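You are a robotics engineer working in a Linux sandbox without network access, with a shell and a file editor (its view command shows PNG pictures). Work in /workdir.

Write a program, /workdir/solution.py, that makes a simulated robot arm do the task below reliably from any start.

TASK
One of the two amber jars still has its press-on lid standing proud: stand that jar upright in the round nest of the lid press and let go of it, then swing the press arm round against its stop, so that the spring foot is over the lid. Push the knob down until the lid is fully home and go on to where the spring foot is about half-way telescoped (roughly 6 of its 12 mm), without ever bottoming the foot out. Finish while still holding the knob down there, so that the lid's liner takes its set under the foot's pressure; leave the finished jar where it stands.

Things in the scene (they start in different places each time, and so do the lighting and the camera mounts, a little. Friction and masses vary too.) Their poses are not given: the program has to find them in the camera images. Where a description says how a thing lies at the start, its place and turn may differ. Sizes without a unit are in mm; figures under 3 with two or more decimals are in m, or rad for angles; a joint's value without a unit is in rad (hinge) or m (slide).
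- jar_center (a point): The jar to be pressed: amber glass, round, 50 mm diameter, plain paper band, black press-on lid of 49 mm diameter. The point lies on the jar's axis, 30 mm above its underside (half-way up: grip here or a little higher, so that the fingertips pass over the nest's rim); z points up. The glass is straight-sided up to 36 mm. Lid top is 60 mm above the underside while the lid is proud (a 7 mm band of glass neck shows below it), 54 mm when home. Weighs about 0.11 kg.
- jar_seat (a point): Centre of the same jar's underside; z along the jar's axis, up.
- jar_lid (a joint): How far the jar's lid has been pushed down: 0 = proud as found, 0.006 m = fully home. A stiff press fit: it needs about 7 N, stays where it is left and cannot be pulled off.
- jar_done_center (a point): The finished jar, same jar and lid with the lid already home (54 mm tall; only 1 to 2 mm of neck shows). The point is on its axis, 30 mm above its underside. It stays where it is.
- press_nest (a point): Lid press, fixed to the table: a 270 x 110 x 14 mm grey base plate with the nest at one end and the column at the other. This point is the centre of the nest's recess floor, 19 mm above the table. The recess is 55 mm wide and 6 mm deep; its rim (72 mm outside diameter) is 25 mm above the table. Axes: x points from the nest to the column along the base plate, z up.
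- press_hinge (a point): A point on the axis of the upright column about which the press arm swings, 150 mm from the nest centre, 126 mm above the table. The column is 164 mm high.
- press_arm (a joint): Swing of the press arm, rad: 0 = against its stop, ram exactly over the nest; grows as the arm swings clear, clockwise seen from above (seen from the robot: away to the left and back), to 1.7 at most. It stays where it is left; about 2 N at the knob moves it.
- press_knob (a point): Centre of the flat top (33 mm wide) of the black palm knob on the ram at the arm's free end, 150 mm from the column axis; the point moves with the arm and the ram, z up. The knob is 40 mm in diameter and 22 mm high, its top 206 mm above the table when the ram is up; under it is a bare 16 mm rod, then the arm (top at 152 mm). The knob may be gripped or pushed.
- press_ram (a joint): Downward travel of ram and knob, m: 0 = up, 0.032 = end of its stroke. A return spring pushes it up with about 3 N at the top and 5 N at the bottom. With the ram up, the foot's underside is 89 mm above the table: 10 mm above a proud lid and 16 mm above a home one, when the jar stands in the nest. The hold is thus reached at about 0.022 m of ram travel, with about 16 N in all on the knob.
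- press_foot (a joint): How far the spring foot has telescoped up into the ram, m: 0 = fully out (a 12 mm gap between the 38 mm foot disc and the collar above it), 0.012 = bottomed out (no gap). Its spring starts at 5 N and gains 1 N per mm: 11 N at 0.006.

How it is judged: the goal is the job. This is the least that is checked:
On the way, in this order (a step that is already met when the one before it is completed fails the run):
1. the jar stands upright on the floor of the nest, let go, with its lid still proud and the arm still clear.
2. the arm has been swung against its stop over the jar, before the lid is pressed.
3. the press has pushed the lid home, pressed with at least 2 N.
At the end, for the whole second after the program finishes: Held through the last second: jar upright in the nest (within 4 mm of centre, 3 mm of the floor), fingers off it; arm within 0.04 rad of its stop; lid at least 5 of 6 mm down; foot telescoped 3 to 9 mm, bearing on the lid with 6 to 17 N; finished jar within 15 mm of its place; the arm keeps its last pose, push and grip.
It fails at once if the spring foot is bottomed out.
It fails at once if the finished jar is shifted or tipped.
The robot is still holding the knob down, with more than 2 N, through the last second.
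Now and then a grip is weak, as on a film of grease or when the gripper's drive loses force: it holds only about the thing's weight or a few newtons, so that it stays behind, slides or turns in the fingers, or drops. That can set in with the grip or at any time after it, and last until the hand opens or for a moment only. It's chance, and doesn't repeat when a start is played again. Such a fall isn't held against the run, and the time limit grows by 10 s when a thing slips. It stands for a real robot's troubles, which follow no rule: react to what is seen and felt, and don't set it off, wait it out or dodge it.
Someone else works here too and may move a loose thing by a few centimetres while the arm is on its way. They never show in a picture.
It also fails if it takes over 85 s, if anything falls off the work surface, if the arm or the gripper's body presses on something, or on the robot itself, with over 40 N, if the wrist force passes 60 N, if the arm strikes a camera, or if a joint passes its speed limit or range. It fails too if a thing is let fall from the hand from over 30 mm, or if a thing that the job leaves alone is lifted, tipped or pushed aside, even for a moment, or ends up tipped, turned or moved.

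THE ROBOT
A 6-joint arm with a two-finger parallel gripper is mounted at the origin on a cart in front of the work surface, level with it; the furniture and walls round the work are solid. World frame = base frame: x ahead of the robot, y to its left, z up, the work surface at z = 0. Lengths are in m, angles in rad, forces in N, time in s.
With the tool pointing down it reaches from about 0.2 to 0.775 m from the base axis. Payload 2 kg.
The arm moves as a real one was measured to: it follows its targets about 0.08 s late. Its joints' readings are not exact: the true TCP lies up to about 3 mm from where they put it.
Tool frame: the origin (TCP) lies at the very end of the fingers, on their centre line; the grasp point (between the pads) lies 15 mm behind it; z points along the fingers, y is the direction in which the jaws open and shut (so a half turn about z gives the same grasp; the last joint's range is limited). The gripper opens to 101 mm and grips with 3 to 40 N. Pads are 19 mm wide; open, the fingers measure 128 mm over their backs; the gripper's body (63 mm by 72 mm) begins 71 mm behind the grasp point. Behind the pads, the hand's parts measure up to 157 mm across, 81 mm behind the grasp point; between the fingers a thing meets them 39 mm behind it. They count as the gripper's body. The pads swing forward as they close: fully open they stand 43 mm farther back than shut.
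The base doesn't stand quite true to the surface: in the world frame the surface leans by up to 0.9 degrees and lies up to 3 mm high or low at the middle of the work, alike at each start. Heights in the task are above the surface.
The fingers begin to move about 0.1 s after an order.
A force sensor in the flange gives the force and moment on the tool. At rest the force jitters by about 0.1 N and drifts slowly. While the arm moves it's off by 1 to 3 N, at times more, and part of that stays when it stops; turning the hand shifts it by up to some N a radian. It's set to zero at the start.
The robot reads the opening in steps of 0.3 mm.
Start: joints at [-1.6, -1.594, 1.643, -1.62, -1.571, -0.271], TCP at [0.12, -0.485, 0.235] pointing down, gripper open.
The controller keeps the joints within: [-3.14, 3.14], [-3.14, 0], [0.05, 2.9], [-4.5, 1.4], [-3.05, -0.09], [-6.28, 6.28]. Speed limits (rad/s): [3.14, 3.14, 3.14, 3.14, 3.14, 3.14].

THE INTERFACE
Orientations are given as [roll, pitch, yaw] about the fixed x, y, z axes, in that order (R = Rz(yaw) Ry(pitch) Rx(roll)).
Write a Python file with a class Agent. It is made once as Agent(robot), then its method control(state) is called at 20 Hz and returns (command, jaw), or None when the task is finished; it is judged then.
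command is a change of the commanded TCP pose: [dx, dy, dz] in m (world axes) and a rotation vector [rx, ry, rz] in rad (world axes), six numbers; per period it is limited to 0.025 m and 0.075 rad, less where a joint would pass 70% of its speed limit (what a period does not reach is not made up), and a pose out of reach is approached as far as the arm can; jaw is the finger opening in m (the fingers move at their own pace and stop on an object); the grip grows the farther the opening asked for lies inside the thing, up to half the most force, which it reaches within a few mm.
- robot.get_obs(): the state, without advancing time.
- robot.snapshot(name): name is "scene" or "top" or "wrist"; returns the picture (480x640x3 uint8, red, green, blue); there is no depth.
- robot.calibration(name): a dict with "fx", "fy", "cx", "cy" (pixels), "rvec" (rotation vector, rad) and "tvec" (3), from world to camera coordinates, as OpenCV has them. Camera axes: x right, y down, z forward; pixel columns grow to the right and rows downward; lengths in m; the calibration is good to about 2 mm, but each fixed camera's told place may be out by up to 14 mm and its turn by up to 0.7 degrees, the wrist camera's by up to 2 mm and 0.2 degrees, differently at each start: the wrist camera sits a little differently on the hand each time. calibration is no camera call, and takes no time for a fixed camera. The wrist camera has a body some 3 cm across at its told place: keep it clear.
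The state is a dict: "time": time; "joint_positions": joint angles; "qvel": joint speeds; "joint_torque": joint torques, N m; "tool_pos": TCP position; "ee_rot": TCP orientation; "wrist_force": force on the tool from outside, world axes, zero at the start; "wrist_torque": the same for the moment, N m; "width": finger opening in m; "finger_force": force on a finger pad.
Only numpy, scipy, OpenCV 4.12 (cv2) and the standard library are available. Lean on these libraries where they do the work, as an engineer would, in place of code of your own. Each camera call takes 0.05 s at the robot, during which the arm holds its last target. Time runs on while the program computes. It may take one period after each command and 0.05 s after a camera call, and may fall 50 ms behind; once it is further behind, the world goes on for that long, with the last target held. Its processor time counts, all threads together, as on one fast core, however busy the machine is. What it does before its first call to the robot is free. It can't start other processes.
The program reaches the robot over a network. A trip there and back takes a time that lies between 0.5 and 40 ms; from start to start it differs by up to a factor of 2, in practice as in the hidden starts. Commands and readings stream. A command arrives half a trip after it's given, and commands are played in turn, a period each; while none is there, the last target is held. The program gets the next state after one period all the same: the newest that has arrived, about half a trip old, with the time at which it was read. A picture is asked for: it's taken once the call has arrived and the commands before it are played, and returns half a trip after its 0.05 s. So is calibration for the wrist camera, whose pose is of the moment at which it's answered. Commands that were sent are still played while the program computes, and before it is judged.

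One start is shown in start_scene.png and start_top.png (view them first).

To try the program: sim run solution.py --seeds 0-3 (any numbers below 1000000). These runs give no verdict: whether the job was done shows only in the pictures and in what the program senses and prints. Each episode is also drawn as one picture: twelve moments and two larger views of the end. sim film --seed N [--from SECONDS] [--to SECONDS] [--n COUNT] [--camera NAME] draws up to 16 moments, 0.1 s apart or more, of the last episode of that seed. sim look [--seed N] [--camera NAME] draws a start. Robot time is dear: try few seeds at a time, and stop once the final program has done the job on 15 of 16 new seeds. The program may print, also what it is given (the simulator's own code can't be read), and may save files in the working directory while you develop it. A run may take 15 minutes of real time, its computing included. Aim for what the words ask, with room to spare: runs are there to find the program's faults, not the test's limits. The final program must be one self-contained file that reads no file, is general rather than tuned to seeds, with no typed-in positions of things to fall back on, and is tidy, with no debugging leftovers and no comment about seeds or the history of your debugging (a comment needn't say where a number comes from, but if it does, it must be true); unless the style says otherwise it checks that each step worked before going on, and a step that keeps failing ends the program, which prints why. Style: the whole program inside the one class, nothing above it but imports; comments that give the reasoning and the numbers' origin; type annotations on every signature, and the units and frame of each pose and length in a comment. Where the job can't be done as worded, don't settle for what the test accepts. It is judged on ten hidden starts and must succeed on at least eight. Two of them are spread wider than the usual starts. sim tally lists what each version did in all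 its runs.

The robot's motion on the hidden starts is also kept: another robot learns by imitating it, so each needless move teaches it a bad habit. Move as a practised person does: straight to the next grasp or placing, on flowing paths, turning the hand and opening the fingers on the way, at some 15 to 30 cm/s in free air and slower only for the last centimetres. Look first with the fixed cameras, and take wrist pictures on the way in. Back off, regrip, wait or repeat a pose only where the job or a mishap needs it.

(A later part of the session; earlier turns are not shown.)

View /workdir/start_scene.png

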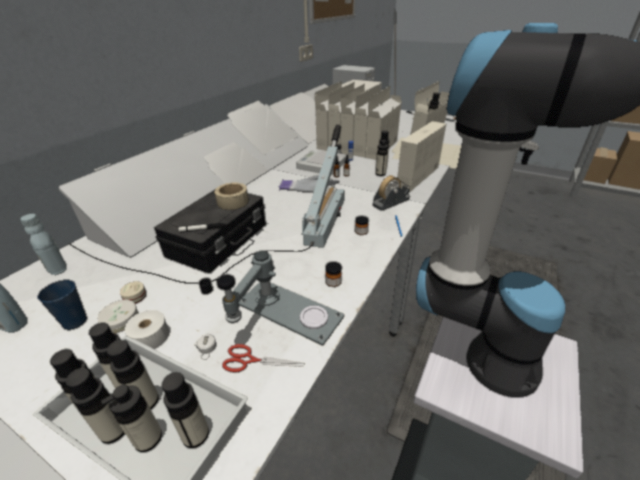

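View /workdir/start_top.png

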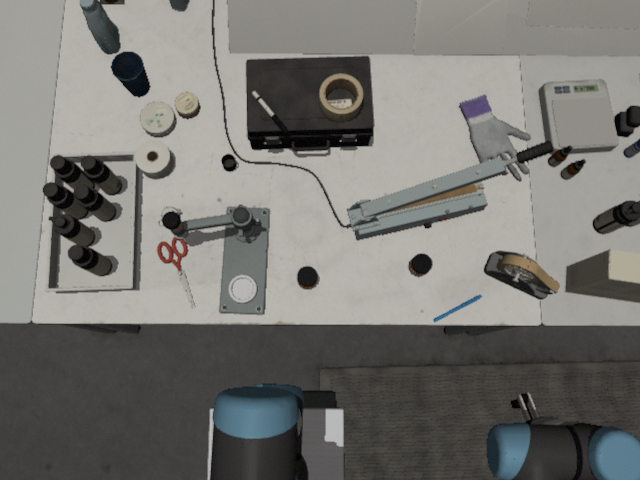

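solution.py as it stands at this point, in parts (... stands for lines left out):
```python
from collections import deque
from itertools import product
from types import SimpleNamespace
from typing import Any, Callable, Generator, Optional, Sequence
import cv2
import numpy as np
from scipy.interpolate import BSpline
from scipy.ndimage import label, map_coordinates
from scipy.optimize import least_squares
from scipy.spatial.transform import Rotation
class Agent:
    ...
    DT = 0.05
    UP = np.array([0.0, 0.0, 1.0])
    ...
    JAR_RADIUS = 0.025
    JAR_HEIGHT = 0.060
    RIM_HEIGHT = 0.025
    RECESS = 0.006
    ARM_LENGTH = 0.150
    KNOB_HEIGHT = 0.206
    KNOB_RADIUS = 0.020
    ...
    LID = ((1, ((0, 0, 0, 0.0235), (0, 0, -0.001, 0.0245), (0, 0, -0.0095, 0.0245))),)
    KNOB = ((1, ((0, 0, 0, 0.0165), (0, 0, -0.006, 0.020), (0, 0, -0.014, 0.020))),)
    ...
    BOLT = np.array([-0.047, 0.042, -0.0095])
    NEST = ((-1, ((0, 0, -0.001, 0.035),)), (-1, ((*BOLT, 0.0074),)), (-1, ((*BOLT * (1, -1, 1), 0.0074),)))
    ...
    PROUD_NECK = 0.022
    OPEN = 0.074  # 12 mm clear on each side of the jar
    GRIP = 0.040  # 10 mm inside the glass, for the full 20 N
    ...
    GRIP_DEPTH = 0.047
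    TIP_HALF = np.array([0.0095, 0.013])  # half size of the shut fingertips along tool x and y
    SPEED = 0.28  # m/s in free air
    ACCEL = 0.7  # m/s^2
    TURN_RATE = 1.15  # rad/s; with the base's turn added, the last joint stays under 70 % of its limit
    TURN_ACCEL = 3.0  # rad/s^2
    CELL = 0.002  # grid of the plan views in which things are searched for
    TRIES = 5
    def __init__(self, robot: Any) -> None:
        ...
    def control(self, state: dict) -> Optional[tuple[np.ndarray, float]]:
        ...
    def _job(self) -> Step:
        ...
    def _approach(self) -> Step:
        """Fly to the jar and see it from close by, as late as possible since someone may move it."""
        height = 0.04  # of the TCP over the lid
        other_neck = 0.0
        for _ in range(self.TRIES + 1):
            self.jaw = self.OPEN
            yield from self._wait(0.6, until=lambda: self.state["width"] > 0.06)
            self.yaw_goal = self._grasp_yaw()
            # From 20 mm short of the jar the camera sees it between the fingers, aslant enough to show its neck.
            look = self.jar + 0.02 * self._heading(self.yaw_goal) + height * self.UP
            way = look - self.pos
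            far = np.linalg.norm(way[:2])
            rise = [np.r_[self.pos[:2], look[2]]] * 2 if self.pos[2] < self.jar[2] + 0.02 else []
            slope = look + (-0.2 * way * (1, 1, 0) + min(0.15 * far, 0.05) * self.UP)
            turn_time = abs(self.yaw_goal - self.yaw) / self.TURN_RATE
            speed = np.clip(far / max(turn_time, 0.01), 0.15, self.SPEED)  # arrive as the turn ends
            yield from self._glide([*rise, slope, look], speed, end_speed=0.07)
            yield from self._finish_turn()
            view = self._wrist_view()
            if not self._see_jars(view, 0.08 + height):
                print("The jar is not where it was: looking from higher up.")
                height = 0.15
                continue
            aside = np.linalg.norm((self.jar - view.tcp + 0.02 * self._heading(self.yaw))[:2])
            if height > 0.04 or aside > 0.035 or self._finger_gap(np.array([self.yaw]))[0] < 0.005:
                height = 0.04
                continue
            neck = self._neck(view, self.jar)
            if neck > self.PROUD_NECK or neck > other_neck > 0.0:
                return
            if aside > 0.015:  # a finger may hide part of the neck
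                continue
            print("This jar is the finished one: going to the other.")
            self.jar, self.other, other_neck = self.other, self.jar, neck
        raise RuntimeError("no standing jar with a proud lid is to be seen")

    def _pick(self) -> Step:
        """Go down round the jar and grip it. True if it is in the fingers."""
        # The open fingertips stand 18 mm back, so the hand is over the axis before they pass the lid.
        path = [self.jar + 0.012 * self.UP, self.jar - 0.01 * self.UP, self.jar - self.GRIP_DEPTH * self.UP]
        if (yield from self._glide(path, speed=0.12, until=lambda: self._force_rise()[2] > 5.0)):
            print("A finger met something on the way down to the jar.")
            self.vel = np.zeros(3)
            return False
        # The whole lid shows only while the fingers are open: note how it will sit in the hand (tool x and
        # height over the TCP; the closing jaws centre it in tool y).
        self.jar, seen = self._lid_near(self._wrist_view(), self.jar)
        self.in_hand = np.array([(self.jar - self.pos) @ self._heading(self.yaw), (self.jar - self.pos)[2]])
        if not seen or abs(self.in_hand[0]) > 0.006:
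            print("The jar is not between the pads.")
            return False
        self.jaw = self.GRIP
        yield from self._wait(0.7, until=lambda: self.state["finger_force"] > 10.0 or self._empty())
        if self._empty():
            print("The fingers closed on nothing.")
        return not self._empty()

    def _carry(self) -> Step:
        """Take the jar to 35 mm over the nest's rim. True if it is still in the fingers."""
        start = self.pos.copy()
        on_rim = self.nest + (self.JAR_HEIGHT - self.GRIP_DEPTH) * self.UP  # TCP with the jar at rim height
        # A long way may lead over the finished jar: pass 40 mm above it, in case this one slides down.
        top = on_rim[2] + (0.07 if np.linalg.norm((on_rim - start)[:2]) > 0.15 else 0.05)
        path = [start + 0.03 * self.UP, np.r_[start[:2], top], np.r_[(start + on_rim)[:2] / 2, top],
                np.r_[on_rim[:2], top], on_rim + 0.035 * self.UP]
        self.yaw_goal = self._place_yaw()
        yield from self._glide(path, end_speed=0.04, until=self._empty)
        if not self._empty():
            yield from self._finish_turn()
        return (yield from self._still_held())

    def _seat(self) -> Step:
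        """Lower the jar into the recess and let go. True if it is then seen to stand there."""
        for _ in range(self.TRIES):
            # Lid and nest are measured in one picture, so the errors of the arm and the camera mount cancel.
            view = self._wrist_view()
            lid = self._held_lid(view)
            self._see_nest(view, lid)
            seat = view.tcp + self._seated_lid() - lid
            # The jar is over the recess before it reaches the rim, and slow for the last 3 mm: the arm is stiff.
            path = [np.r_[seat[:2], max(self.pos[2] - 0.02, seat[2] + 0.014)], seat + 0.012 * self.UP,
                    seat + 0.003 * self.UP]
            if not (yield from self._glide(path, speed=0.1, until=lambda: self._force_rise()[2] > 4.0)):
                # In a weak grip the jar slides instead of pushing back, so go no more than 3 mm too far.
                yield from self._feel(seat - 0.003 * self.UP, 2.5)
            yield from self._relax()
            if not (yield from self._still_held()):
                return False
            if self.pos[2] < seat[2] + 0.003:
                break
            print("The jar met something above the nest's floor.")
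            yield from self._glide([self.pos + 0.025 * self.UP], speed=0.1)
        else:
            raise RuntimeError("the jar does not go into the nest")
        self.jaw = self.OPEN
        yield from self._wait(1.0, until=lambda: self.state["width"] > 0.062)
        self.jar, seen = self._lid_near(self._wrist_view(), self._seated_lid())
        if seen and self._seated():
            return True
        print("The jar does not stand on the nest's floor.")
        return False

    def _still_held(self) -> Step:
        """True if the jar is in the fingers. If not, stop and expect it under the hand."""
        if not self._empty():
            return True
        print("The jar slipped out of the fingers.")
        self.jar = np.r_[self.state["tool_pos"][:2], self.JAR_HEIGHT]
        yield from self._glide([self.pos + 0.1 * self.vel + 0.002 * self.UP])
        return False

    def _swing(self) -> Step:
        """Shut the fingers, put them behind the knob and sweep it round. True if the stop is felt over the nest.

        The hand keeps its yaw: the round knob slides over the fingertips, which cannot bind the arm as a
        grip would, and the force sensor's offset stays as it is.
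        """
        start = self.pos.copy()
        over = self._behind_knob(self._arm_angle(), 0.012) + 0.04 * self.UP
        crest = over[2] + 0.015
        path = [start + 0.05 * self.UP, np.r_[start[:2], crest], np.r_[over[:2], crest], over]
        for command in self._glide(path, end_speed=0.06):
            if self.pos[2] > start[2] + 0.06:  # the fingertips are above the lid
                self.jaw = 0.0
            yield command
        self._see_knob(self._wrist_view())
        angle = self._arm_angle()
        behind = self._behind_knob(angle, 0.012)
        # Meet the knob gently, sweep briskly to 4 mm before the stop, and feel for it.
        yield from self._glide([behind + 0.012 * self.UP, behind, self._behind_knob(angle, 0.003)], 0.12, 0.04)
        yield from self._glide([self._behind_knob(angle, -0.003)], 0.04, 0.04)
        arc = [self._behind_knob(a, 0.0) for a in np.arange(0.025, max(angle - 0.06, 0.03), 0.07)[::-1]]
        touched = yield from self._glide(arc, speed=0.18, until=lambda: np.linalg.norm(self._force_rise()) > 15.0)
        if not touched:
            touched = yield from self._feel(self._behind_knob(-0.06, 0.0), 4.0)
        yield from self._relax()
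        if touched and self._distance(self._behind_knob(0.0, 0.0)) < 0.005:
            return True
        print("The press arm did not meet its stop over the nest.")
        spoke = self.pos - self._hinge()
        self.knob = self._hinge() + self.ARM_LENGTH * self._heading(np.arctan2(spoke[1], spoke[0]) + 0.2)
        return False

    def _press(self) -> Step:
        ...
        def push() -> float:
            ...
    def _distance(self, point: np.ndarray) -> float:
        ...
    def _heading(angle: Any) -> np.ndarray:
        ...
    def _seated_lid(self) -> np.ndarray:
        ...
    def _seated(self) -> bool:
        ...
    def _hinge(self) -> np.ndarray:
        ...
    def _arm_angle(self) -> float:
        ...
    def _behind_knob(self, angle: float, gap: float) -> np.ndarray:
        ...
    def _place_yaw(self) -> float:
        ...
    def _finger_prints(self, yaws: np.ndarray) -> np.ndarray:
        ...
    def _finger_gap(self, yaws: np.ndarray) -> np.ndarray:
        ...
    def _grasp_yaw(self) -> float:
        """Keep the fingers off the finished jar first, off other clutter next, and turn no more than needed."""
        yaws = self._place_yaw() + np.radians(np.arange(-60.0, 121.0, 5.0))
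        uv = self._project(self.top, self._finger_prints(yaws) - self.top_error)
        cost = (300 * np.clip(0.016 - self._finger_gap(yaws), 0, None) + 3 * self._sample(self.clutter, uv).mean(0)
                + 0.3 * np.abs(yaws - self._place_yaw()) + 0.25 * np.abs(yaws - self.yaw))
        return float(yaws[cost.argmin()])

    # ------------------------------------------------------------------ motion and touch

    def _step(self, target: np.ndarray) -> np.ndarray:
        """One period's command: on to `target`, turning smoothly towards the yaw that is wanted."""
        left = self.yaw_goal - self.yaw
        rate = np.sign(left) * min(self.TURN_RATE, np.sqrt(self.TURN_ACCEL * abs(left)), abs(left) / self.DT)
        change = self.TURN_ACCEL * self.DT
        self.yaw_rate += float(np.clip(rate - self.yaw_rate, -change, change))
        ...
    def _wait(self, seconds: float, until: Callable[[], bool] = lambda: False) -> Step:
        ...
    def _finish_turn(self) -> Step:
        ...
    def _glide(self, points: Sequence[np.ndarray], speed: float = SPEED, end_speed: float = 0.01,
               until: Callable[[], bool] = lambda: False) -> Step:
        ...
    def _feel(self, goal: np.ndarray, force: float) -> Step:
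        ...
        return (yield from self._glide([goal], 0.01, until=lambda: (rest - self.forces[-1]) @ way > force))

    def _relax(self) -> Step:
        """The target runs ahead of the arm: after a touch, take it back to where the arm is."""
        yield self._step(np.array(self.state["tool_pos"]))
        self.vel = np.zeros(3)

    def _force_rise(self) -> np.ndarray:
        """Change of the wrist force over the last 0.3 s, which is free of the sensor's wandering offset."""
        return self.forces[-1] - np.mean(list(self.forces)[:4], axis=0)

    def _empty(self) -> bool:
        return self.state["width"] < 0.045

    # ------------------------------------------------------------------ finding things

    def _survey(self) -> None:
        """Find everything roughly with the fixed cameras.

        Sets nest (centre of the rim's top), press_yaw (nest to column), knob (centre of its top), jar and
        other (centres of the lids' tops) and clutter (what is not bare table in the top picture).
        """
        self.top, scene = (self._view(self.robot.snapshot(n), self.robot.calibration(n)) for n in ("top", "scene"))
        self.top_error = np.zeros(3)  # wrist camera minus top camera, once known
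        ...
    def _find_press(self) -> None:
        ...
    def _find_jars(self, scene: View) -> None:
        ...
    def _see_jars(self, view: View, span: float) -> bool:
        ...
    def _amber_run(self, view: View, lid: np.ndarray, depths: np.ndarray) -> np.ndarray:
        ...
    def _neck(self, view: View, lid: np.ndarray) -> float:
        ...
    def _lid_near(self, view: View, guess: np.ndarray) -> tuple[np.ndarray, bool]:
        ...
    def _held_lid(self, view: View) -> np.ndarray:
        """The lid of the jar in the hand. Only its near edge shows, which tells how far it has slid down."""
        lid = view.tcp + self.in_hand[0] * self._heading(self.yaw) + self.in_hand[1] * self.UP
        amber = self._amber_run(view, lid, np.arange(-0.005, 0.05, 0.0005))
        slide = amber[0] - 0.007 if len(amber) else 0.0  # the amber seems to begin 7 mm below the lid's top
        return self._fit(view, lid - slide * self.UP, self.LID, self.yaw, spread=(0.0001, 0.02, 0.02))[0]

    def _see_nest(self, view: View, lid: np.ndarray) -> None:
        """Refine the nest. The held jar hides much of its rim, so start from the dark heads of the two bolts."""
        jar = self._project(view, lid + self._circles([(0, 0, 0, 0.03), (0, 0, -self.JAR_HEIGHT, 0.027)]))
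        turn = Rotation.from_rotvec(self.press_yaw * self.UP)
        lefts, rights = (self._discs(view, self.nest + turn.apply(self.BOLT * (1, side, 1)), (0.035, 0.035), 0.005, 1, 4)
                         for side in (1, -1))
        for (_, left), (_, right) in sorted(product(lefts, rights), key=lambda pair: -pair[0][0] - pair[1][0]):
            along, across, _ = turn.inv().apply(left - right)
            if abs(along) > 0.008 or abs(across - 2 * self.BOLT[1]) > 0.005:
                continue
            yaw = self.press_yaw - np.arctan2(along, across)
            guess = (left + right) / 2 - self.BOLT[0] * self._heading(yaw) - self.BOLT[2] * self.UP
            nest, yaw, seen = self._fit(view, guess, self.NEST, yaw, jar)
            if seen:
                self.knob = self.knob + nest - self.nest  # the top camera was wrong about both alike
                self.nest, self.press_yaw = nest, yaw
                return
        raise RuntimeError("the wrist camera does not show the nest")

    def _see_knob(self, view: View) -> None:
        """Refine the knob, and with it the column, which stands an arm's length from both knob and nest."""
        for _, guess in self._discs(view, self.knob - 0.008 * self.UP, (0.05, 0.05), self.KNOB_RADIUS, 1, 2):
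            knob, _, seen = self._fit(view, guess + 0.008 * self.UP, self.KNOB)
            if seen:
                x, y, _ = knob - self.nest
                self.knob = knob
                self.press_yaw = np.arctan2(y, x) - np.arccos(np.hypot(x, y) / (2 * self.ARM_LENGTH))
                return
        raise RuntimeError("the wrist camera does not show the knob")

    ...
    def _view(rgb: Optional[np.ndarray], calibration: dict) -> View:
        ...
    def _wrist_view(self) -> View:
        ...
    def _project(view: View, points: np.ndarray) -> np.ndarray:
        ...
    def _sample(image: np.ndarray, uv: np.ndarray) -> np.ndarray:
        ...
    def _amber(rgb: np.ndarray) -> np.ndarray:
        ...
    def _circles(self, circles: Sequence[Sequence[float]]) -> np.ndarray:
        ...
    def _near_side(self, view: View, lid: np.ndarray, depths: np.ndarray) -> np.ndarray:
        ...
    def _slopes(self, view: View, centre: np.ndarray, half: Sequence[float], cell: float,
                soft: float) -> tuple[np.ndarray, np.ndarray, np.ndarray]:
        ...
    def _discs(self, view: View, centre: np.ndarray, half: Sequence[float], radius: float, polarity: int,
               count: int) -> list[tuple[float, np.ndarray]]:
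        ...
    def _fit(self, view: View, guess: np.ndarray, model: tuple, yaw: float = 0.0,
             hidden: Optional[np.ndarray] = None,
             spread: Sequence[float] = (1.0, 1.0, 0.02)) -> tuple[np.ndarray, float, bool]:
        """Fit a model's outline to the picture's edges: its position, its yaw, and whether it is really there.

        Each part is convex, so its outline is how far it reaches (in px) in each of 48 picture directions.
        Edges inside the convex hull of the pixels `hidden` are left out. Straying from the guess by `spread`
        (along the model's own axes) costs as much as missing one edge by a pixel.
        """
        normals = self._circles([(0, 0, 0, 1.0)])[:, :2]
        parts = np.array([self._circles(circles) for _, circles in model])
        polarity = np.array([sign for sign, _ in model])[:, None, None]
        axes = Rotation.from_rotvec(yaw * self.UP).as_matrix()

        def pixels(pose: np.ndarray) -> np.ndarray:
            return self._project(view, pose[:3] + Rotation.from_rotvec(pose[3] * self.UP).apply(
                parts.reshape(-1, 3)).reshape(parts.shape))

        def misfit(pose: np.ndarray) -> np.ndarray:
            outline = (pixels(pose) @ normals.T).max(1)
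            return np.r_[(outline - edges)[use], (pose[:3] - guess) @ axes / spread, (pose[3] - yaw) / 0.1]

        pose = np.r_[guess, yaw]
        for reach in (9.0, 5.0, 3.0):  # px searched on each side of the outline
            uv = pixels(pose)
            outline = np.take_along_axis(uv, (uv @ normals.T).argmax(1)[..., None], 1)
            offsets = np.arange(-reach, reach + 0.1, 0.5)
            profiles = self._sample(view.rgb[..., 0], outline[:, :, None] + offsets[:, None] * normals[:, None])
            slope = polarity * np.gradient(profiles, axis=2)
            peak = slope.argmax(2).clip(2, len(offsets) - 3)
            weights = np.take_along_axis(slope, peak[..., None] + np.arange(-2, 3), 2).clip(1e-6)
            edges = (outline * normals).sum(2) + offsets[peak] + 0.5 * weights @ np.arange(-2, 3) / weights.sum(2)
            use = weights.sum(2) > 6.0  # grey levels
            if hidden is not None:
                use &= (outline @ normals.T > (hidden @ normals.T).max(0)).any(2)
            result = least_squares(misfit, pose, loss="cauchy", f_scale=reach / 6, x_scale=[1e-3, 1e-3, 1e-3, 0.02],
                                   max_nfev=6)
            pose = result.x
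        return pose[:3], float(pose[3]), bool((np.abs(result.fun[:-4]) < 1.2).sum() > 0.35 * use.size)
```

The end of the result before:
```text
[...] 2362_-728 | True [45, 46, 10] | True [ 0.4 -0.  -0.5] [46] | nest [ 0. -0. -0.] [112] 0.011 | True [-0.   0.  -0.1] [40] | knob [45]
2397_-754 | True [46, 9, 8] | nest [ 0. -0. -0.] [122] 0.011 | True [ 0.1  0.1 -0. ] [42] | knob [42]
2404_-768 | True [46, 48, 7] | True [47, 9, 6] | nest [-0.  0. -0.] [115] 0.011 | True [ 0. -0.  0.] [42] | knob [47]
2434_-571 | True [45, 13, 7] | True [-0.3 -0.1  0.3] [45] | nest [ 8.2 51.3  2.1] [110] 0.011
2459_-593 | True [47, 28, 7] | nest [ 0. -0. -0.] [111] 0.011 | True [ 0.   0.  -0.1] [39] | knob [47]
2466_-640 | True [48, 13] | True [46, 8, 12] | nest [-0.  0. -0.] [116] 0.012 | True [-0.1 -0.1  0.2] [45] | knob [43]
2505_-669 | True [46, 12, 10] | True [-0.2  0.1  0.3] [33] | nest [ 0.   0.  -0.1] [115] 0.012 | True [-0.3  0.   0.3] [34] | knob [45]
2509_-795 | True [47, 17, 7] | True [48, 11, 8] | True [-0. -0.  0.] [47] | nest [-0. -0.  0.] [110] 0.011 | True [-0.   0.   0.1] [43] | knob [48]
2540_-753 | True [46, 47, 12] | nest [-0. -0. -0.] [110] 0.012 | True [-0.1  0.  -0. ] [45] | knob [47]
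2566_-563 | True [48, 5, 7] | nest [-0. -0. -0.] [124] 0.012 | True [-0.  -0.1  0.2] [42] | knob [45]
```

```bash
cd /workdir; sed -i 's/< 1.2).sum() > 0.35/< 1.2).sum() > 0.5/' solution.py; cat > fault.py <<'E'

_B2=Agent
class Agent(_B2):
    k=0;fired=None
    def control(s,st):
        if s.fired is not None and st['time']-s.fired<DUR+.45:
            st=dict(st);st['width']=min(st['width'],.049)
        r=super().control(st)
        if r is None: return r
        c,j=r
        if 'carry' in s.ph:
            s.k+=1
            if s.k==AT and s.fired is None: s.fired=st['time'];print('FAULT at',np.round(st['tool_pos'],3))
        if s.fired is not None and st['time']-s.fired<DUR: j=min(j,1) if j>.06 else JAW
        return c,j
E
mk(){ (cat solution.py hook.py fault.py; echo "AT=$1;DUR=$2;JAW=$3") > dev2.py; }
mk 1 0.55 0.052; sim run dev2.py --seeds 17;  mk 22 0.25 0.053; sim run dev2.py --seeds 20-22
```

```text
seed 17: ran (19.23 s, 0.1 s of it while the program computed)
  peaks (forces smoothed over 0.04 s; joint_speed as a share of its limit): {'wrist_N': 17.14, 'joint_speed': 0.48}
  printed:
     t=2.31 lid [ 434.1 -342.4   59.2] -0.015 True d [ 2.1 -0.4 -0.8] tcp [ 396.8 -330.3  102.5] neck 25.8
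     t=3.42 lid [ 434.1 -342.    60.6] -0.005 True d [0.1 0.4 1.4] tcp [ 433.9 -342.3   13.6] neck 26.0
    FAULT at [ 0.434 -0.343  0.012]
    The jar slipped out of the fingers.
     t=5.75 lid [ 434.  -342.3   59.2] 0.026 True d [ 1.   0.1 -0.8] tcp [ 416.5 -311.5  101.9] neck 25.4
     t=5.75 lid [ 471.6 -177.6   55.5] 0.034 True d [ 6.6  4.8 -4.5] tcp [ 416.5 -311.5  101.9] neck 20.4
     t=6.82 lid [ 433.7 -342.3   60.7] -0.033 True d [-0.2 -0.1  1.5] tcp [ 433.8 -342.2   14. ] neck 25.8
     t=9.78 lid [449.4 141.3 124.4] -3.205 False d [-0.  -0.2  0.9] tcp [449.7 141.5  76.1] neck 26.0
     t=9.78 nest [461.1 130.7  27.1] -0.058 True d [-0.6 -0.2  2.1] tcp [449.7 141.5  76.1] 
     t=10.83 touch [461.3 130.9  32. ] stop err 
     t=11.20 lid [460.9 130.5  80.3] -0.051 True d [ 1.8 -0.2 -0.8] tcp [461.3 130.9  32. ] neck 26.0
     t=13.02 knob [567.1 265.5 206.5] -0.032 True d [-0.   0.8 -1.5] tcp [609.3 270.3 234.3] 
     t=15.47 touch [466.9 163.3 189.6] stop err [0.2 0.  0.1]
    Done: the lid is home and the knob is held down.
    key 2434_-571 cpu [0.108, 0.028, 0.03, 0.025] final F [-4.  -1.3 16.4] depth 20.3
seed 17 drawn, picture: /workdir/pics/film_46_17.png
1 run
seed 20: ran (9.87 s, 0.12 s of it while the program computed)
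  peaks (forces smoothed over 0.04 s; joint_speed as a share of its limit): {'wrist_N': 5.46, 'joint_speed': 0.53}; upsets: ['jar was moved 26 mm at 1.1 s']
  printed:
     t=1.92 lid [ 440.5 -387.3   60.4] -0.023 True d [0.5 0.7 0.4] tcp [ 443.7 -433.3  103.2] neck 25.4
     t=3.02 lid [ 440.5 -387.1   59.6] -0.031 True d [ 0.1  0.2 -0.8] tcp [ 420.5 -388.2  100.5] neck 24.4
     t=4.09 lid [ 440.3 -386.8   60.5] 0.007 True d [-0.2  0.2  0.9] tcp [ 440.4 -386.9   13.3] neck 25.4
    FAULT at [ 0.454 -0.277  0.108]
    The jar slipped out of the fingers.
     t=7.16 lid [ 411.7 -203.8   52.3] 0.003 True d [ 2.6 -2.2 -7.7] tcp [ 451.4 -148.   102.5] neck 17.4
    The jar is not where it was: looking from higher up.
     t=8.12 lid [ 411.6 -203.8   51.5] -0.004 True d [ 0.6 -2.2 -8.5] tcp [ 449.2 -152.8  205.8] neck 17.2
    The jar is not where it was: looking from higher up.
     t=8.22 lid [ 411.7 -203.8   52.1] -0.008 True d [ 0.7 -0.2 -7.9] tcp [ 449.3 -152.6  209.9] neck 16.8
    The jar is not where it was: looking from higher up.
     t=8.34 lid [ 411.7 -203.7   52.8] -0.002 True d [ 0.6 -0.1 -7.2] tcp [ 449.1 -152.5  210. ] neck 16.0
    The jar is not where it was: looking from higher up.
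     t=8.46 lid [ 411.6 -203.7   52.9] 0.005 True d [ 0.6 -0.1 -7.1] tcp [ 449.1 -152.5  210. ] neck 15.2
    The jar is not where it was: looking from higher up.
     t=8.57 lid [ 411.6 -203.7   53. ] -0.001 True d [ 0.6 -0.1 -7. ] tcp [ 449.1 -152.5  210. ] neck 15.0
    The jar is not where it was: looking from higher up.
    Gave up: no standing jar with a proud lid is to be seen.
    key 2574_-619 cpu [0.121, 0.028, 0.025, 0.027, 0.034, 0.034, 0.033, 0.036, 0.031] final F [ 5.6 -4.4 -0.4] depth -4.0
seed 21: ran (9.12 s, 0.17 s of it while the program computed)
  peaks (forces smoothed over 0.04 s; joint_speed as a share of its limit): {'wrist_N': 6.53, 'joint_speed': 0.56}
  printed:
     t=2.42 lid [ 445.9 -135.4   58.1] 0.021 True d [-0.1  0.6 -1.9] tcp [ 451.3 -144.9  102.5] neck 24.2
     t=3.43 lid [ 445.9 -135.9   59.9] -0.004 True d [ 0.  -0.5  1.7] tcp [ 445.8 -135.4   12.1] neck 25.0
    FAULT at [ 0.445 -0.022  0.108]
    The jar slipped out of the fingers.
    The jar is not where it was: looking from higher up.
     t=7.31 lid [5.390e+02 2.649e+02 4.000e-01] 0.002 True d [ 34.6  24.7 -59.6] tcp [424.8 101.4 207.1] neck 0.0
    The jar is not where it was: looking from higher up.
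    The jar is not where it was: looking from higher up.
     t=7.53 lid [539.3 264.3   1.1] 0.004 True d [ 35.   24.1 -58.9] tcp [424.7 101.5 210. ] neck 0.0
    The jar is not where it was: looking from higher up.
     t=7.65 lid [539.  263.9   1.5] 0.783 True d [ 34.6  23.6 -58.5] tcp [424.6 101.5 210. ] neck 0.0
    The jar is not where it was: looking from higher up.
    The jar is not where it was: looking from higher up.
    Gave up: no standing jar with a proud lid is to be seen.
    key 2494_-783 cpu [0.121, 0.025, 0.021, 0.035, 0.038, 0.036, 0.037, 0.034] final F [-0.2 -2.1 -0.4] depth -4.0
seed 22: ran (20.04 s, 0.11 s of it while the program computed)
  peaks (forces smoothed over 0.04 s; joint_speed as a share of its limit): {'wrist_N': 17.35, 'joint_speed': 0.48}
  printed:
     t=2.21 lid [ 431.1 -391.    57.5] -0.017 True d [ 1.1  1.  -2.5] tcp [ 402.4 -396.   102.6] neck 25.2
     t=3.27 lid [ 431.5 -390.8   58.7] 0.027 True d [0.5 0.2 1.2] tcp [ 430.9 -390.8   11.6] neck 25.6
    FAULT at [ 0.442 -0.284  0.108]
    The jar slipped out of the fingers.
     t=6.44 lid [ 494.1 -131.6   52. ] -0.020 True d [ 4.5  2.8 -8. ] tcp [ 435.7 -164.8  100.9] neck 19.4
     t=6.44 lid [ 449.8 -206.2   56.5] 0.043 True d [ 2.2  0.2 -3.5] tcp [ 435.7 -164.8  100.9] neck 24.4
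     t=7.11 lid [ 449.6 -206.2   56.8] 0.060 True d [-0.2  0.   0.3] tcp [ 429.9 -209.    96.4] neck 24.4
     t=8.18 lid [ 449.6 -206.2   58.3] 0.000 True d [-0.   0.1  1.5] tcp [ 449.5 -206.1   10.5] neck 25.4
     t=10.44 lid [475.6  76.1 123.6] -3.089 False d [-0.   0.3  1.3] tcp [475.7  75.9  75.4] neck 25.0
     t=10.44 nest [475.9  78.6  25.3] 0.060 True d [-0.1  0.1  0.3] tcp [475.7  75.9  75.4] 
     t=11.54 touch [476.   78.3  29.6] stop err 
     t=11.91 lid [475.7  78.6  78. ] 0.005 True d [ 1.8 -0.  -1.3] tcp [476.   78.3  29.6] neck 24.6
     t=13.78 knob [577.9 229.2 205.4] -0.012 True d [ 0.   0.6 -0.9] tcp [618.4 236.2 231.5] 
     t=16.32 touch [477.9 111.3 188.5] stop err [ 0.2 -0.2  0.1]
    Done: the lid is home and the knob is held down.
    key 2477_-792 cpu [0.128, 0.029, 0.028, 0.025, 0.021] final F [-5.2  2.1 16.8] depth 19.3
seed 20 drawn, picture: /workdir/pics/film_49_20.png
seed 21 drawn, picture: /workdir/pics/film_49_21.png
seed 22 drawn, picture: /workdir/pics/film_49_22.png
3 run
```

View /workdir/pics/film_49_20.png

View /workdir/pics/film_49_21.png

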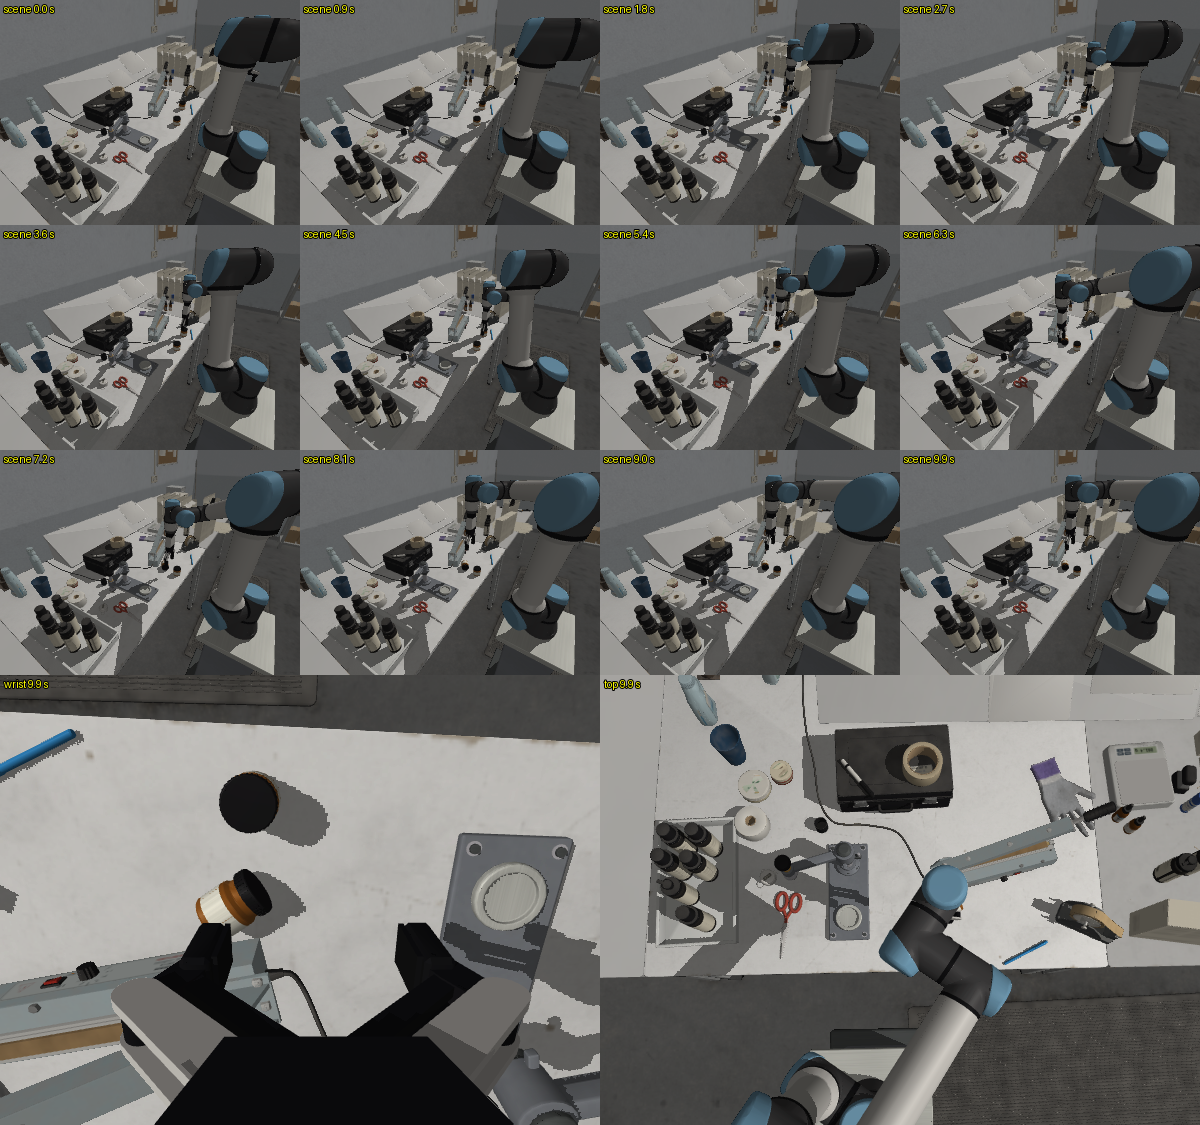

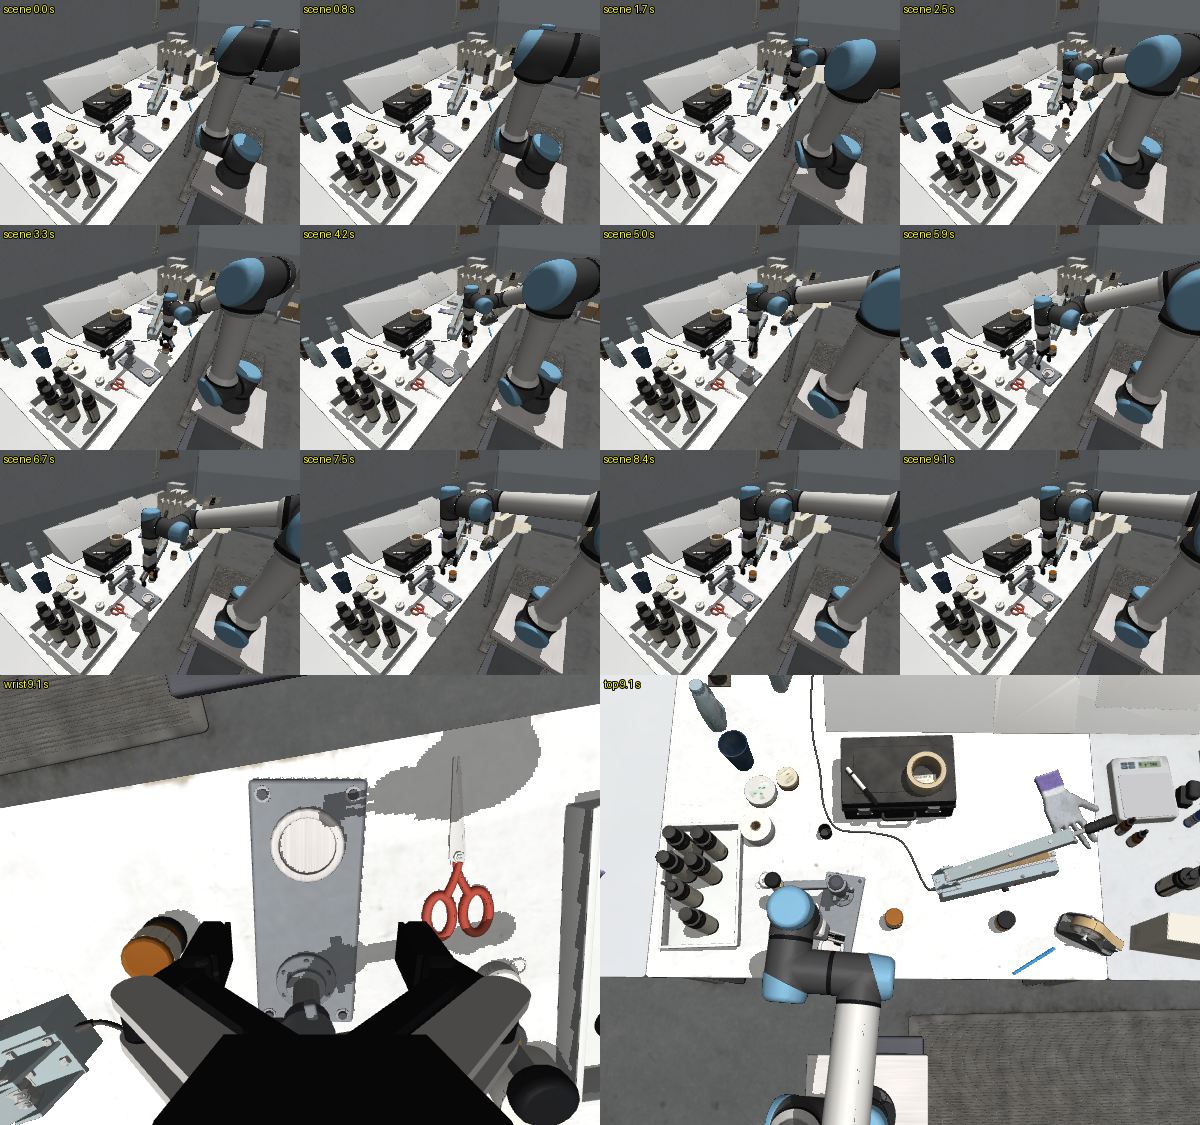

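```bash
cd /workdir; python3 - <<'E'
s=open('solution.py').read()
def rep(a,b):
    global s
    assert s.count(a)==1,(s.count(a),a)
    s=s.replace(a,b)
rep('''            if not self._see_jars(view, 0.08 + height):
''','''            if not self._see_jars(view, 0.08 + height):
                if height > 0.04:
                    break
''')
rep('''        self.jaw = self.GRIP
        yield from self._wait(0.7, until=lambda: self.state["finger_force"] > 10.0 or self._empty())
        if self._empty():
            print("The fingers closed on nothing.")
        return not self._empty()
''','''        for _ in range(2):
            self.jaw = self.GRIP
            yield from self._wait(0.7, until=lambda: self._firm() or self._empty())
            if self._firm() or self._empty():
                break
            print("The grip is weak: opening the fingers and gripping again.")
            yield from self._open()
        if self._firm():
            return True
        print("The fingers did not get hold of the jar.")
        return False
''')
rep('''            self.jaw = self.OPEN
            yield from self._wait(0.6, until=lambda: self.state["width"] > 0.06)
''','''            yield from self._open()
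''')
rep('''        self.jaw = self.OPEN
        yield from self._wait(1.0, until=lambda: self.state["width"] > 0.062)
''','''        yield from self._open()
''')
rep('''    def _force_rise(self)''','''    def _open(self) -> Step:
        """Open the fingers, and wait only until they are 6 mm clear of a jar."""
        self.jaw = self.OPEN
        yield from self._wait(1.0, until=lambda: self.state["width"] > 0.062)

    def _force_rise(self)''')
rep('''    def _empty(self) -> bool:
        return self.state["width"] < 0.045
''','''    def _empty(self) -> bool:
        """The fingers read 49 mm on the jar."""
        return self.state["width"] < 0.045

    def _firm(self) -> bool:
        """The jar is held with at least half the force asked for."""
        return self.state["finger_force"] > 10.0 and not self._empty()
''')
rep('''        # A long way may lead over the finished jar: pass 40 mm above it, in case this one slides down.
        top = on_rim[2] + (0.07 if np.linalg.norm((on_rim - start)[:2]) > 0.15 else 0.05)
''','''        # Stay low, so that a jar that slips has not far to fall; but pass 40 mm above the finished jar.
        top = on_rim[2] + (0.042 if self._way_is_clear() else 0.07)
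''')
rep('''    # ------------------------------------------------------------------ motion and touch
''','''    def _way_is_clear(self) -> bool:
        """Nothing but bare table and the plate within 40 mm of the line from the jar to the nest."""
        line = np.linspace(self.jar, np.r_[self.nest[:2], self.jar[2]], 40)
        strip = line[:, None] + self._circles([(0, 0, 0, 0.04)]) - self.top_error
        return bool(self._sample(self.clutter, self._project(self.top, strip)).mean() < 0.005
                    and np.linalg.norm(line - self.other, axis=1).min() > 0.075)

    # ------------------------------------------------------------------ motion and touch
''')
rep('''            self._see_nest(view, lid)
''','''            if not self._see_nest(view, lid):
                print("The nest is not to be seen: looking from higher up.")
                yield from self._glide([self.pos + 0.015 * self.UP], speed=0.1)
                continue
''')
rep('''def _see_nest(self, view: View, lid: np.ndarray) -> None:
        """Refine the nest. The held jar hides much of its rim, so start from the dark heads of the two bolts."""''','''def _see_nest(self, view: View, lid: np.ndarray) -> bool:
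        """Refine the nest; True if it is seen. The held jar hides much of the rim, so start from the bolts' heads."""''')
rep('''                return
        raise RuntimeError("the wrist camera does not show the nest")''','''                return True
        return False''')
rep('''                return
        raise RuntimeError("the wrist camera does not show the knob")''','''                return True
        return False''')
rep('''def _see_knob(self, view: View) -> None:
        """Refine the knob, and with it the column, which stands an arm's length from both knob and nest."""''','''def _see_knob(self, view: View) -> bool:
        """Refine the knob; True if it is seen. The column stands an arm's length from both knob and nest."""''')
rep('''                self.press_yaw = np.arctan2(y, x) - np.arccos(np.hypot(x, y) / (2 * self.ARM_LENGTH))
''','''                if np.hypot(x, y) > 0.1:  # closer together they say too little about it
                    self.press_yaw = np.arctan2(y, x) - np.arccos(np.hypot(x, y) / (2 * self.ARM_LENGTH))
''')
rep('''        self._see_knob(self._wrist_view())
''','''        if not self._see_knob(self._wrist_view()):
            print("The knob is not to be seen.")
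            return False
''')
rep('''path = [start + 0.05 * self.UP, np.r_[start[:2], crest], np.r_[over[:2], crest], over]''','''path = [np.r_[start[:2], min(start[2] + 0.05, crest)], np.r_[start[:2], crest], np.r_[over[:2], crest], over]''')
rep("            if self.pos[2] > start[2] + 0.06:  # the fingertips are above the lid","            if self.pos[2] > self.jar[2] + 0.012:  # the fingertips are above the lid")
rep('''        spoke = self.pos - self._hinge()
        self.knob = self._hinge() + self.ARM_LENGTH * self._heading(np.arctan2(spoke[1], spoke[0]) + 0.2)
''','''        x, y, _ = self.pos - self._hinge()  # expect the knob 30 mm (0.2 rad) ahead of the fingers
        self.knob = self._hinge() + self.ARM_LENGTH * self._heading(np.arctan2(y, x) + 0.2)
''')
open('solution.py','w').write(s)
E
mk(){ (cat solution.py hook.py fault.py; echo "AT=$1;DUR=$2;JAW=$3") > dev2.py; }
mk 16 0.05 0.0502; sim run dev2.py --seeds 23-24; mk 14 0.1 0.0498; sim run dev2.py --seeds 25;  cat solution.py hook.py > dev.py; sim run dev.py --seeds 26-29
```

```text
seed 23: ran (16.27 s, 0.1 s of it while the program computed)
  peaks (forces smoothed over 0.04 s; joint_speed as a share of its limit): {'wrist_N': 16.82, 'joint_speed': 0.51}; upsets: ['jar was moved 27 mm at 1.1 s']
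  printed:
     t=2.07 lid [ 464.4 -335.    61.1] 0.020 True d [0.4 1.  1.1] tcp [ 419.4 -366.3  102.3] neck 25.6
     t=2.88 lid [ 465.6 -335.    59.5] 0.043 True d [ 1.2 -0.1 -1.5] tcp [ 445.1 -329.8  101.1] neck 25.2
     t=2.88 lid [ 469.7 -191.2   55.4] 0.016 True d [ 3.3  5.8 -5.6] tcp [ 445.1 -329.8  101.1] neck 20.6
     t=3.95 lid [ 465.1 -335.    61.3] 0.005 True d [-0.5  0.   1.8] tcp [ 465.5 -334.9   13.6] neck 26.0
    FAULT at [ 0.464 -0.307  0.101]
     t=6.53 lid [437.3  37.9 124.4] -3.314 False d [0.  0.2 1.1] tcp [437.8  37.7  76. ] neck 26.4
     t=6.53 nest [435.3  45.   27.5] -0.158 True d [-0.4 -0.2  2.5] tcp [437.8  37.7  76. ] 
     t=7.62 touch [435.8  44.8  31.6] stop err 
     t=7.99 lid [435.1  45.   80.1] -0.032 True d [ 1.8 -0.  -1.4] tcp [435.8  44.8  31.6] neck 26.0
     t=9.86 knob [577.3 170.9 206.6] -0.003 True d [-0.  -0.2 -1.9] tcp [618.5 165.1 234.9] 
     t=12.51 touch [444.1  76.1 189.7] stop err [-0.  -0.8  0.1]
    Done: the lid is home and the knob is held down.
    key 2329_-728 cpu [0.112, 0.029, 0.025, 0.022] final F [-10.8  -4.5  15.6] depth 20.5
seed 24: ran (15.37 s, 0.11 s of it while the program computed)
  peaks (forces smoothed over 0.04 s; joint_speed as a share of its limit): {'wrist_N': 17.11, 'joint_speed': 0.58}; upsets: ['jar was moved 35 mm at 1.8 s']
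  printed:
     t=2.67 lid [476.9 -99.5  57.6] -0.021 True d [ 0.9 -1.5 -2.4] tcp [474.  -68.6 102.6] neck 24.4
     t=3.23 lid [477.8 -98.1  57.3] 0.005 True d [ 0.9 -0.6 -0.3] tcp [458.9 -96.3  99.3] neck 24.8
     t=4.25 lid [477.1 -98.3  58.7] 0.003 True d [ 1.3 -0.3  1.5] tcp [477.6 -98.   12. ] neck 25.0
    FAULT at [ 0.472 -0.06   0.08 ]
     t=6.02 lid [451.4  63.2 113.3] -3.146 True d [-0.  -1.7 -0. ] tcp [452.1  64.9  74.4] neck 25.0
     t=6.02 nest [460.6  44.3  24.9] 0.001 True d [ 0.3 -0.  -0.1] tcp [452.1  64.9  74.4] 
     t=7.12 touch [461.5  46.   39.1] stop err 
     t=7.48 lid [461.   44.3  77.7] 0.006 True d [ 0.4  0.  -1.2] tcp [461.5  46.   39.1] neck 25.2
     t=9.31 knob [576.4 190.2 204.4] -0.001 True d [-0.2 -0.1 -1.5] tcp [614.5 192.6 231.9] 
     t=11.71 touch [464.9  79.  187.5] stop err [0.7 1.9 0.1]
    Done: the lid is home and the knob is held down.
    key 2457_-624 cpu [0.113, 0.029, 0.027, 0.022] final F [-3.7  1.8 17. ] depth 18.3
seed 23 drawn, picture: /workdir/pics/film_51_23.png
seed 24 drawn, picture: /workdir/pics/film_51_24.png
2 run
seed 25: ran (14.31 s, 0.1 s of it while the program computed)
  peaks (forces smoothed over 0.04 s; joint_speed as a share of its limit): {'wrist_N': 17.02, 'joint_speed': 0.55}
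  printed:
     t=2.15 lid [ 412.8 -161.9   57.7] -0.006 True d [ 2.8  0.1 -2.3] tcp [ 377.7 -173.9  103.4] neck 25.6
     t=3.22 lid [ 412.5 -161.6   59.1] -0.000 True d [-0.3  0.2  1.4] tcp [ 412.7 -161.8   12. ] neck 26.2
    FAULT at [ 0.417 -0.152  0.097]
     t=5.28 lid [489.4  42.8 123.4] -3.196 False d [-0.1 -1.2  1.3] tcp [489.6  44.   74.6] neck 26.4
     t=5.28 nest [504.7  45.1  27. ] -0.054 True d [-0.3 -0.2  2. ] tcp [489.6  44.   74.6] 
     t=6.28 touch [505.   46.3  32.2] stop err 
     t=6.63 lid [504.6  45.   79.6] -0.019 True d [ 1.9 -0.  -1.5] tcp [505.   46.3  32.2] neck 25.8
     t=8.40 knob [600.7 176.3 204.9] -0.021 True d [-0.  -0.8 -3.1] tcp [640.7 184.2 234.9] 
     t=10.65 touch [510.9  78.9 188. ] stop err [0.6 1.3 0.1]
    Done: the lid is home and the knob is held down.
    key 2303_-559 cpu [0.106, 0.025] final F [-5.6  1.3 17. ] depth 18.3
seed 25 drawn, picture: /workdir/pics/film_52_25.png
1 run
seed 26: ran (15.0 s, 0.09 s of it while the program computed)
  peaks (forces smoothed over 0.04 s; joint_speed as a share of its limit): {'wrist_N': 17.27, 'joint_speed': 0.53}
  printed:
     t=2.19 lid [ 394.1 -223.1   57.5] -0.017 True d [ 2.1  0.9 -2.5] tcp [ 351.9 -215.7  102.1] neck 25.0
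     t=3.36 lid [ 393.2 -223.3   59.3] -0.002 True d [-0.9 -0.2  1.8] tcp [ 393.9 -223.    11.6] neck 25.8
     t=5.52 lid [452.8  21.6 123.9] -3.067 False d [-0.  -0.3  1.1] tcp [453.7  22.   74.9] neck 26.0
     t=5.52 nest [470.8  12.7  25.8] 0.079 True d [-0.3 -0.2  0.8] tcp [453.7  22.   74.9] 
     t=6.57 touch [471.6  13.   30.7] stop err 
     t=6.92 lid [470.8  12.5  79.4] -0.016 True d [-0.  -0.2 -0.4] tcp [471.6  13.   30.7] neck 25.8
     t=8.79 knob [588.  172.2 203.4] 0.032 True d [ 1.2 -0.5 -3.4] tcp [628.9 171.8 233.5] 
     t=11.39 touch [471.9  46.3 186.5] stop err [0.3 0.5 0.1]
    Done: the lid is home and the knob is held down.
    key 2224_-902 cpu [0.108, 0.03, 0.021] final F [-6.1  0.7 16.7] depth 17.4
seed 27: ran (16.45 s, 0.11 s of it while the program computed)
  peaks (forces smoothed over 0.04 s; joint_speed as a share of its limit): {'wrist_N': 16.81, 'joint_speed': 0.5}; upsets: ['jar was moved 32 mm at 1.2 s']
  printed:
     t=2.31 lid [ 423.3 -303.4   56.8] 0.002 True d [ 1.3  0.6 -3.2] tcp [ 436.3 -326.3  102.7] neck 23.6
     t=2.83 lid [ 424.7 -303.7   56.6] -0.048 True d [ 1.4 -0.2 -0.3] tcp [ 407.4 -304.4   99. ] neck 25.0
     t=3.89 lid [ 423.7 -303.3   58.5] 0.023 True d [-1.   0.4  1.9] tcp [ 424.6 -303.5   10.5] neck 25.2
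     t=6.51 lid [478.7  73.2 123.7] -3.204 False d [0.  1.2 0.5] tcp [479.7  71.9  74.8] neck 25.6
     t=6.51 nest [471.   77.4  25.3] -0.074 True d [ 0.2 -0.4  0.3] tcp [479.7  71.9  74.8] 
     t=7.61 touch [472.2  76.1  29.5] stop err 
     t=7.97 lid [471.   77.3  78.4] 0.042 True d [ 2.  -0.1 -0.8] tcp [472.2  76.1  29.5] neck 25.2
     t=9.88 knob [616.7 215.8 204.9] -0.020 True d [-0.3  0.4 -1.3] tcp [654.3 211.2 231.6] 
     t=12.78 touch [477.  108.3 188. ] stop err [-0.2 -1.5  0.1]
    Done: the lid is home and the knob is held down.
    key 2423_-669 cpu [0.117, 0.024, 0.028, 0.025] final F [-10.3  -0.4  15.9] depth 18.4
seed 28: ran (15.18 s, 0.12 s of it while the program computed)
  peaks (forces smoothed over 0.04 s; joint_speed as a share of its limit): {'wrist_N': 17.16, 'joint_speed': 0.57}
  printed:
     t=2.42 lid [ 456.5 -155.    57.3] 0.001 True d [ 2.5 -1.  -2.7] tcp [ 431.9 -137.3  103.2] neck 25.2
     t=3.53 lid [ 456.8 -154.3   58.4] -0.013 True d [2.3 0.7 1.1] tcp [ 456.4 -154.9   11.2] neck 25.4
     t=5.69 lid [457.8 106.6 124.1] -3.306 False d [-0.2 -0.8  0.9] tcp [457.7 107.5  77.6] neck 25.8
     t=5.69 nest [458.6  89.7  25.6] -0.190 True d [-0.1  0.1  0.6] tcp [457.7 107.5  77.6] 
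     t=6.84 touch [458.4  90.6  31.4] stop err 
     t=7.21 lid [458.4  89.6  77.8] -0.023 True d [ 1.8 -0.  -1.8] tcp [458.4  90.6  31.4] neck 25.6
     t=9.02 knob [573.2 207.2 205.4] -0.044 True d [ 0.6 -0.5 -1.2] tcp [615.4 209.9 231.8] 
     t=11.47 touch [469.  121.9 188.5] stop err [0.5 0.6 0.1]
    Done: the lid is home and the knob is held down.
    key 2182_-658 cpu [0.129, 0.023, 0.022] final F [-7.5  0.6 17. ] depth 19.3
seed 29: ran (14.57 s, 0.12 s of it while the program computed)
  peaks (forces smoothed over 0.04 s; joint_speed as a share of its limit): {'wrist_N': 17.09, 'joint_speed': 0.57}
  printed:
     t=2.37 lid [ 448.1 -139.2   57.8] -0.030 True d [ 2.1  0.8 -2.2] tcp [ 417.3 -137.4  102.1] neck 25.6
     t=3.42 lid [ 447.  -139.5   60.5] 0.032 True d [-1.2 -0.3  2.7] tcp [ 448.  -139.2   12.2] neck 25.6
     t=5.14 lid [486.5   9.2 123.9] -3.223 False d [-0.   0.1  0.9] tcp [487.6   9.   74.4] neck 25.8
     t=5.14 nest [495.5   8.3  26.5] -0.094 True d [-0.4 -0.   1.5] tcp [487.6   9.   74.4] 
     t=6.14 touch [496.6   8.1  30.7] stop err 
     t=6.51 lid [495.5   8.4  80.1] 0.026 True d [ 0.   0.  -0.4] tcp [496.6   8.1  30.7] neck 25.8
     t=8.32 knob [603.2 137.4 205.8] 0.013 True d [-0.3 -0.9 -1.7] tcp [645.2 142.9 233.3] 
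     t=10.87 touch [502.5  40.1 188.9] stop err [ 0.1 -0.5  0.1]
    Done: the lid is home and the knob is held down.
    key 2542_-745 cpu [0.13, 0.03, 0.022] final F [-7.8 -6.3 16.4] depth 19.4
seed 26 drawn, picture: /workdir/pics/film_56_26.png
seed 27 drawn, picture: /workdir/pics/film_56_27.png
seed 28 drawn, picture: /workdir/pics/film_56_28.png
seed 29 drawn, picture: /workdir/pics/film_56_29.png
4 run
```

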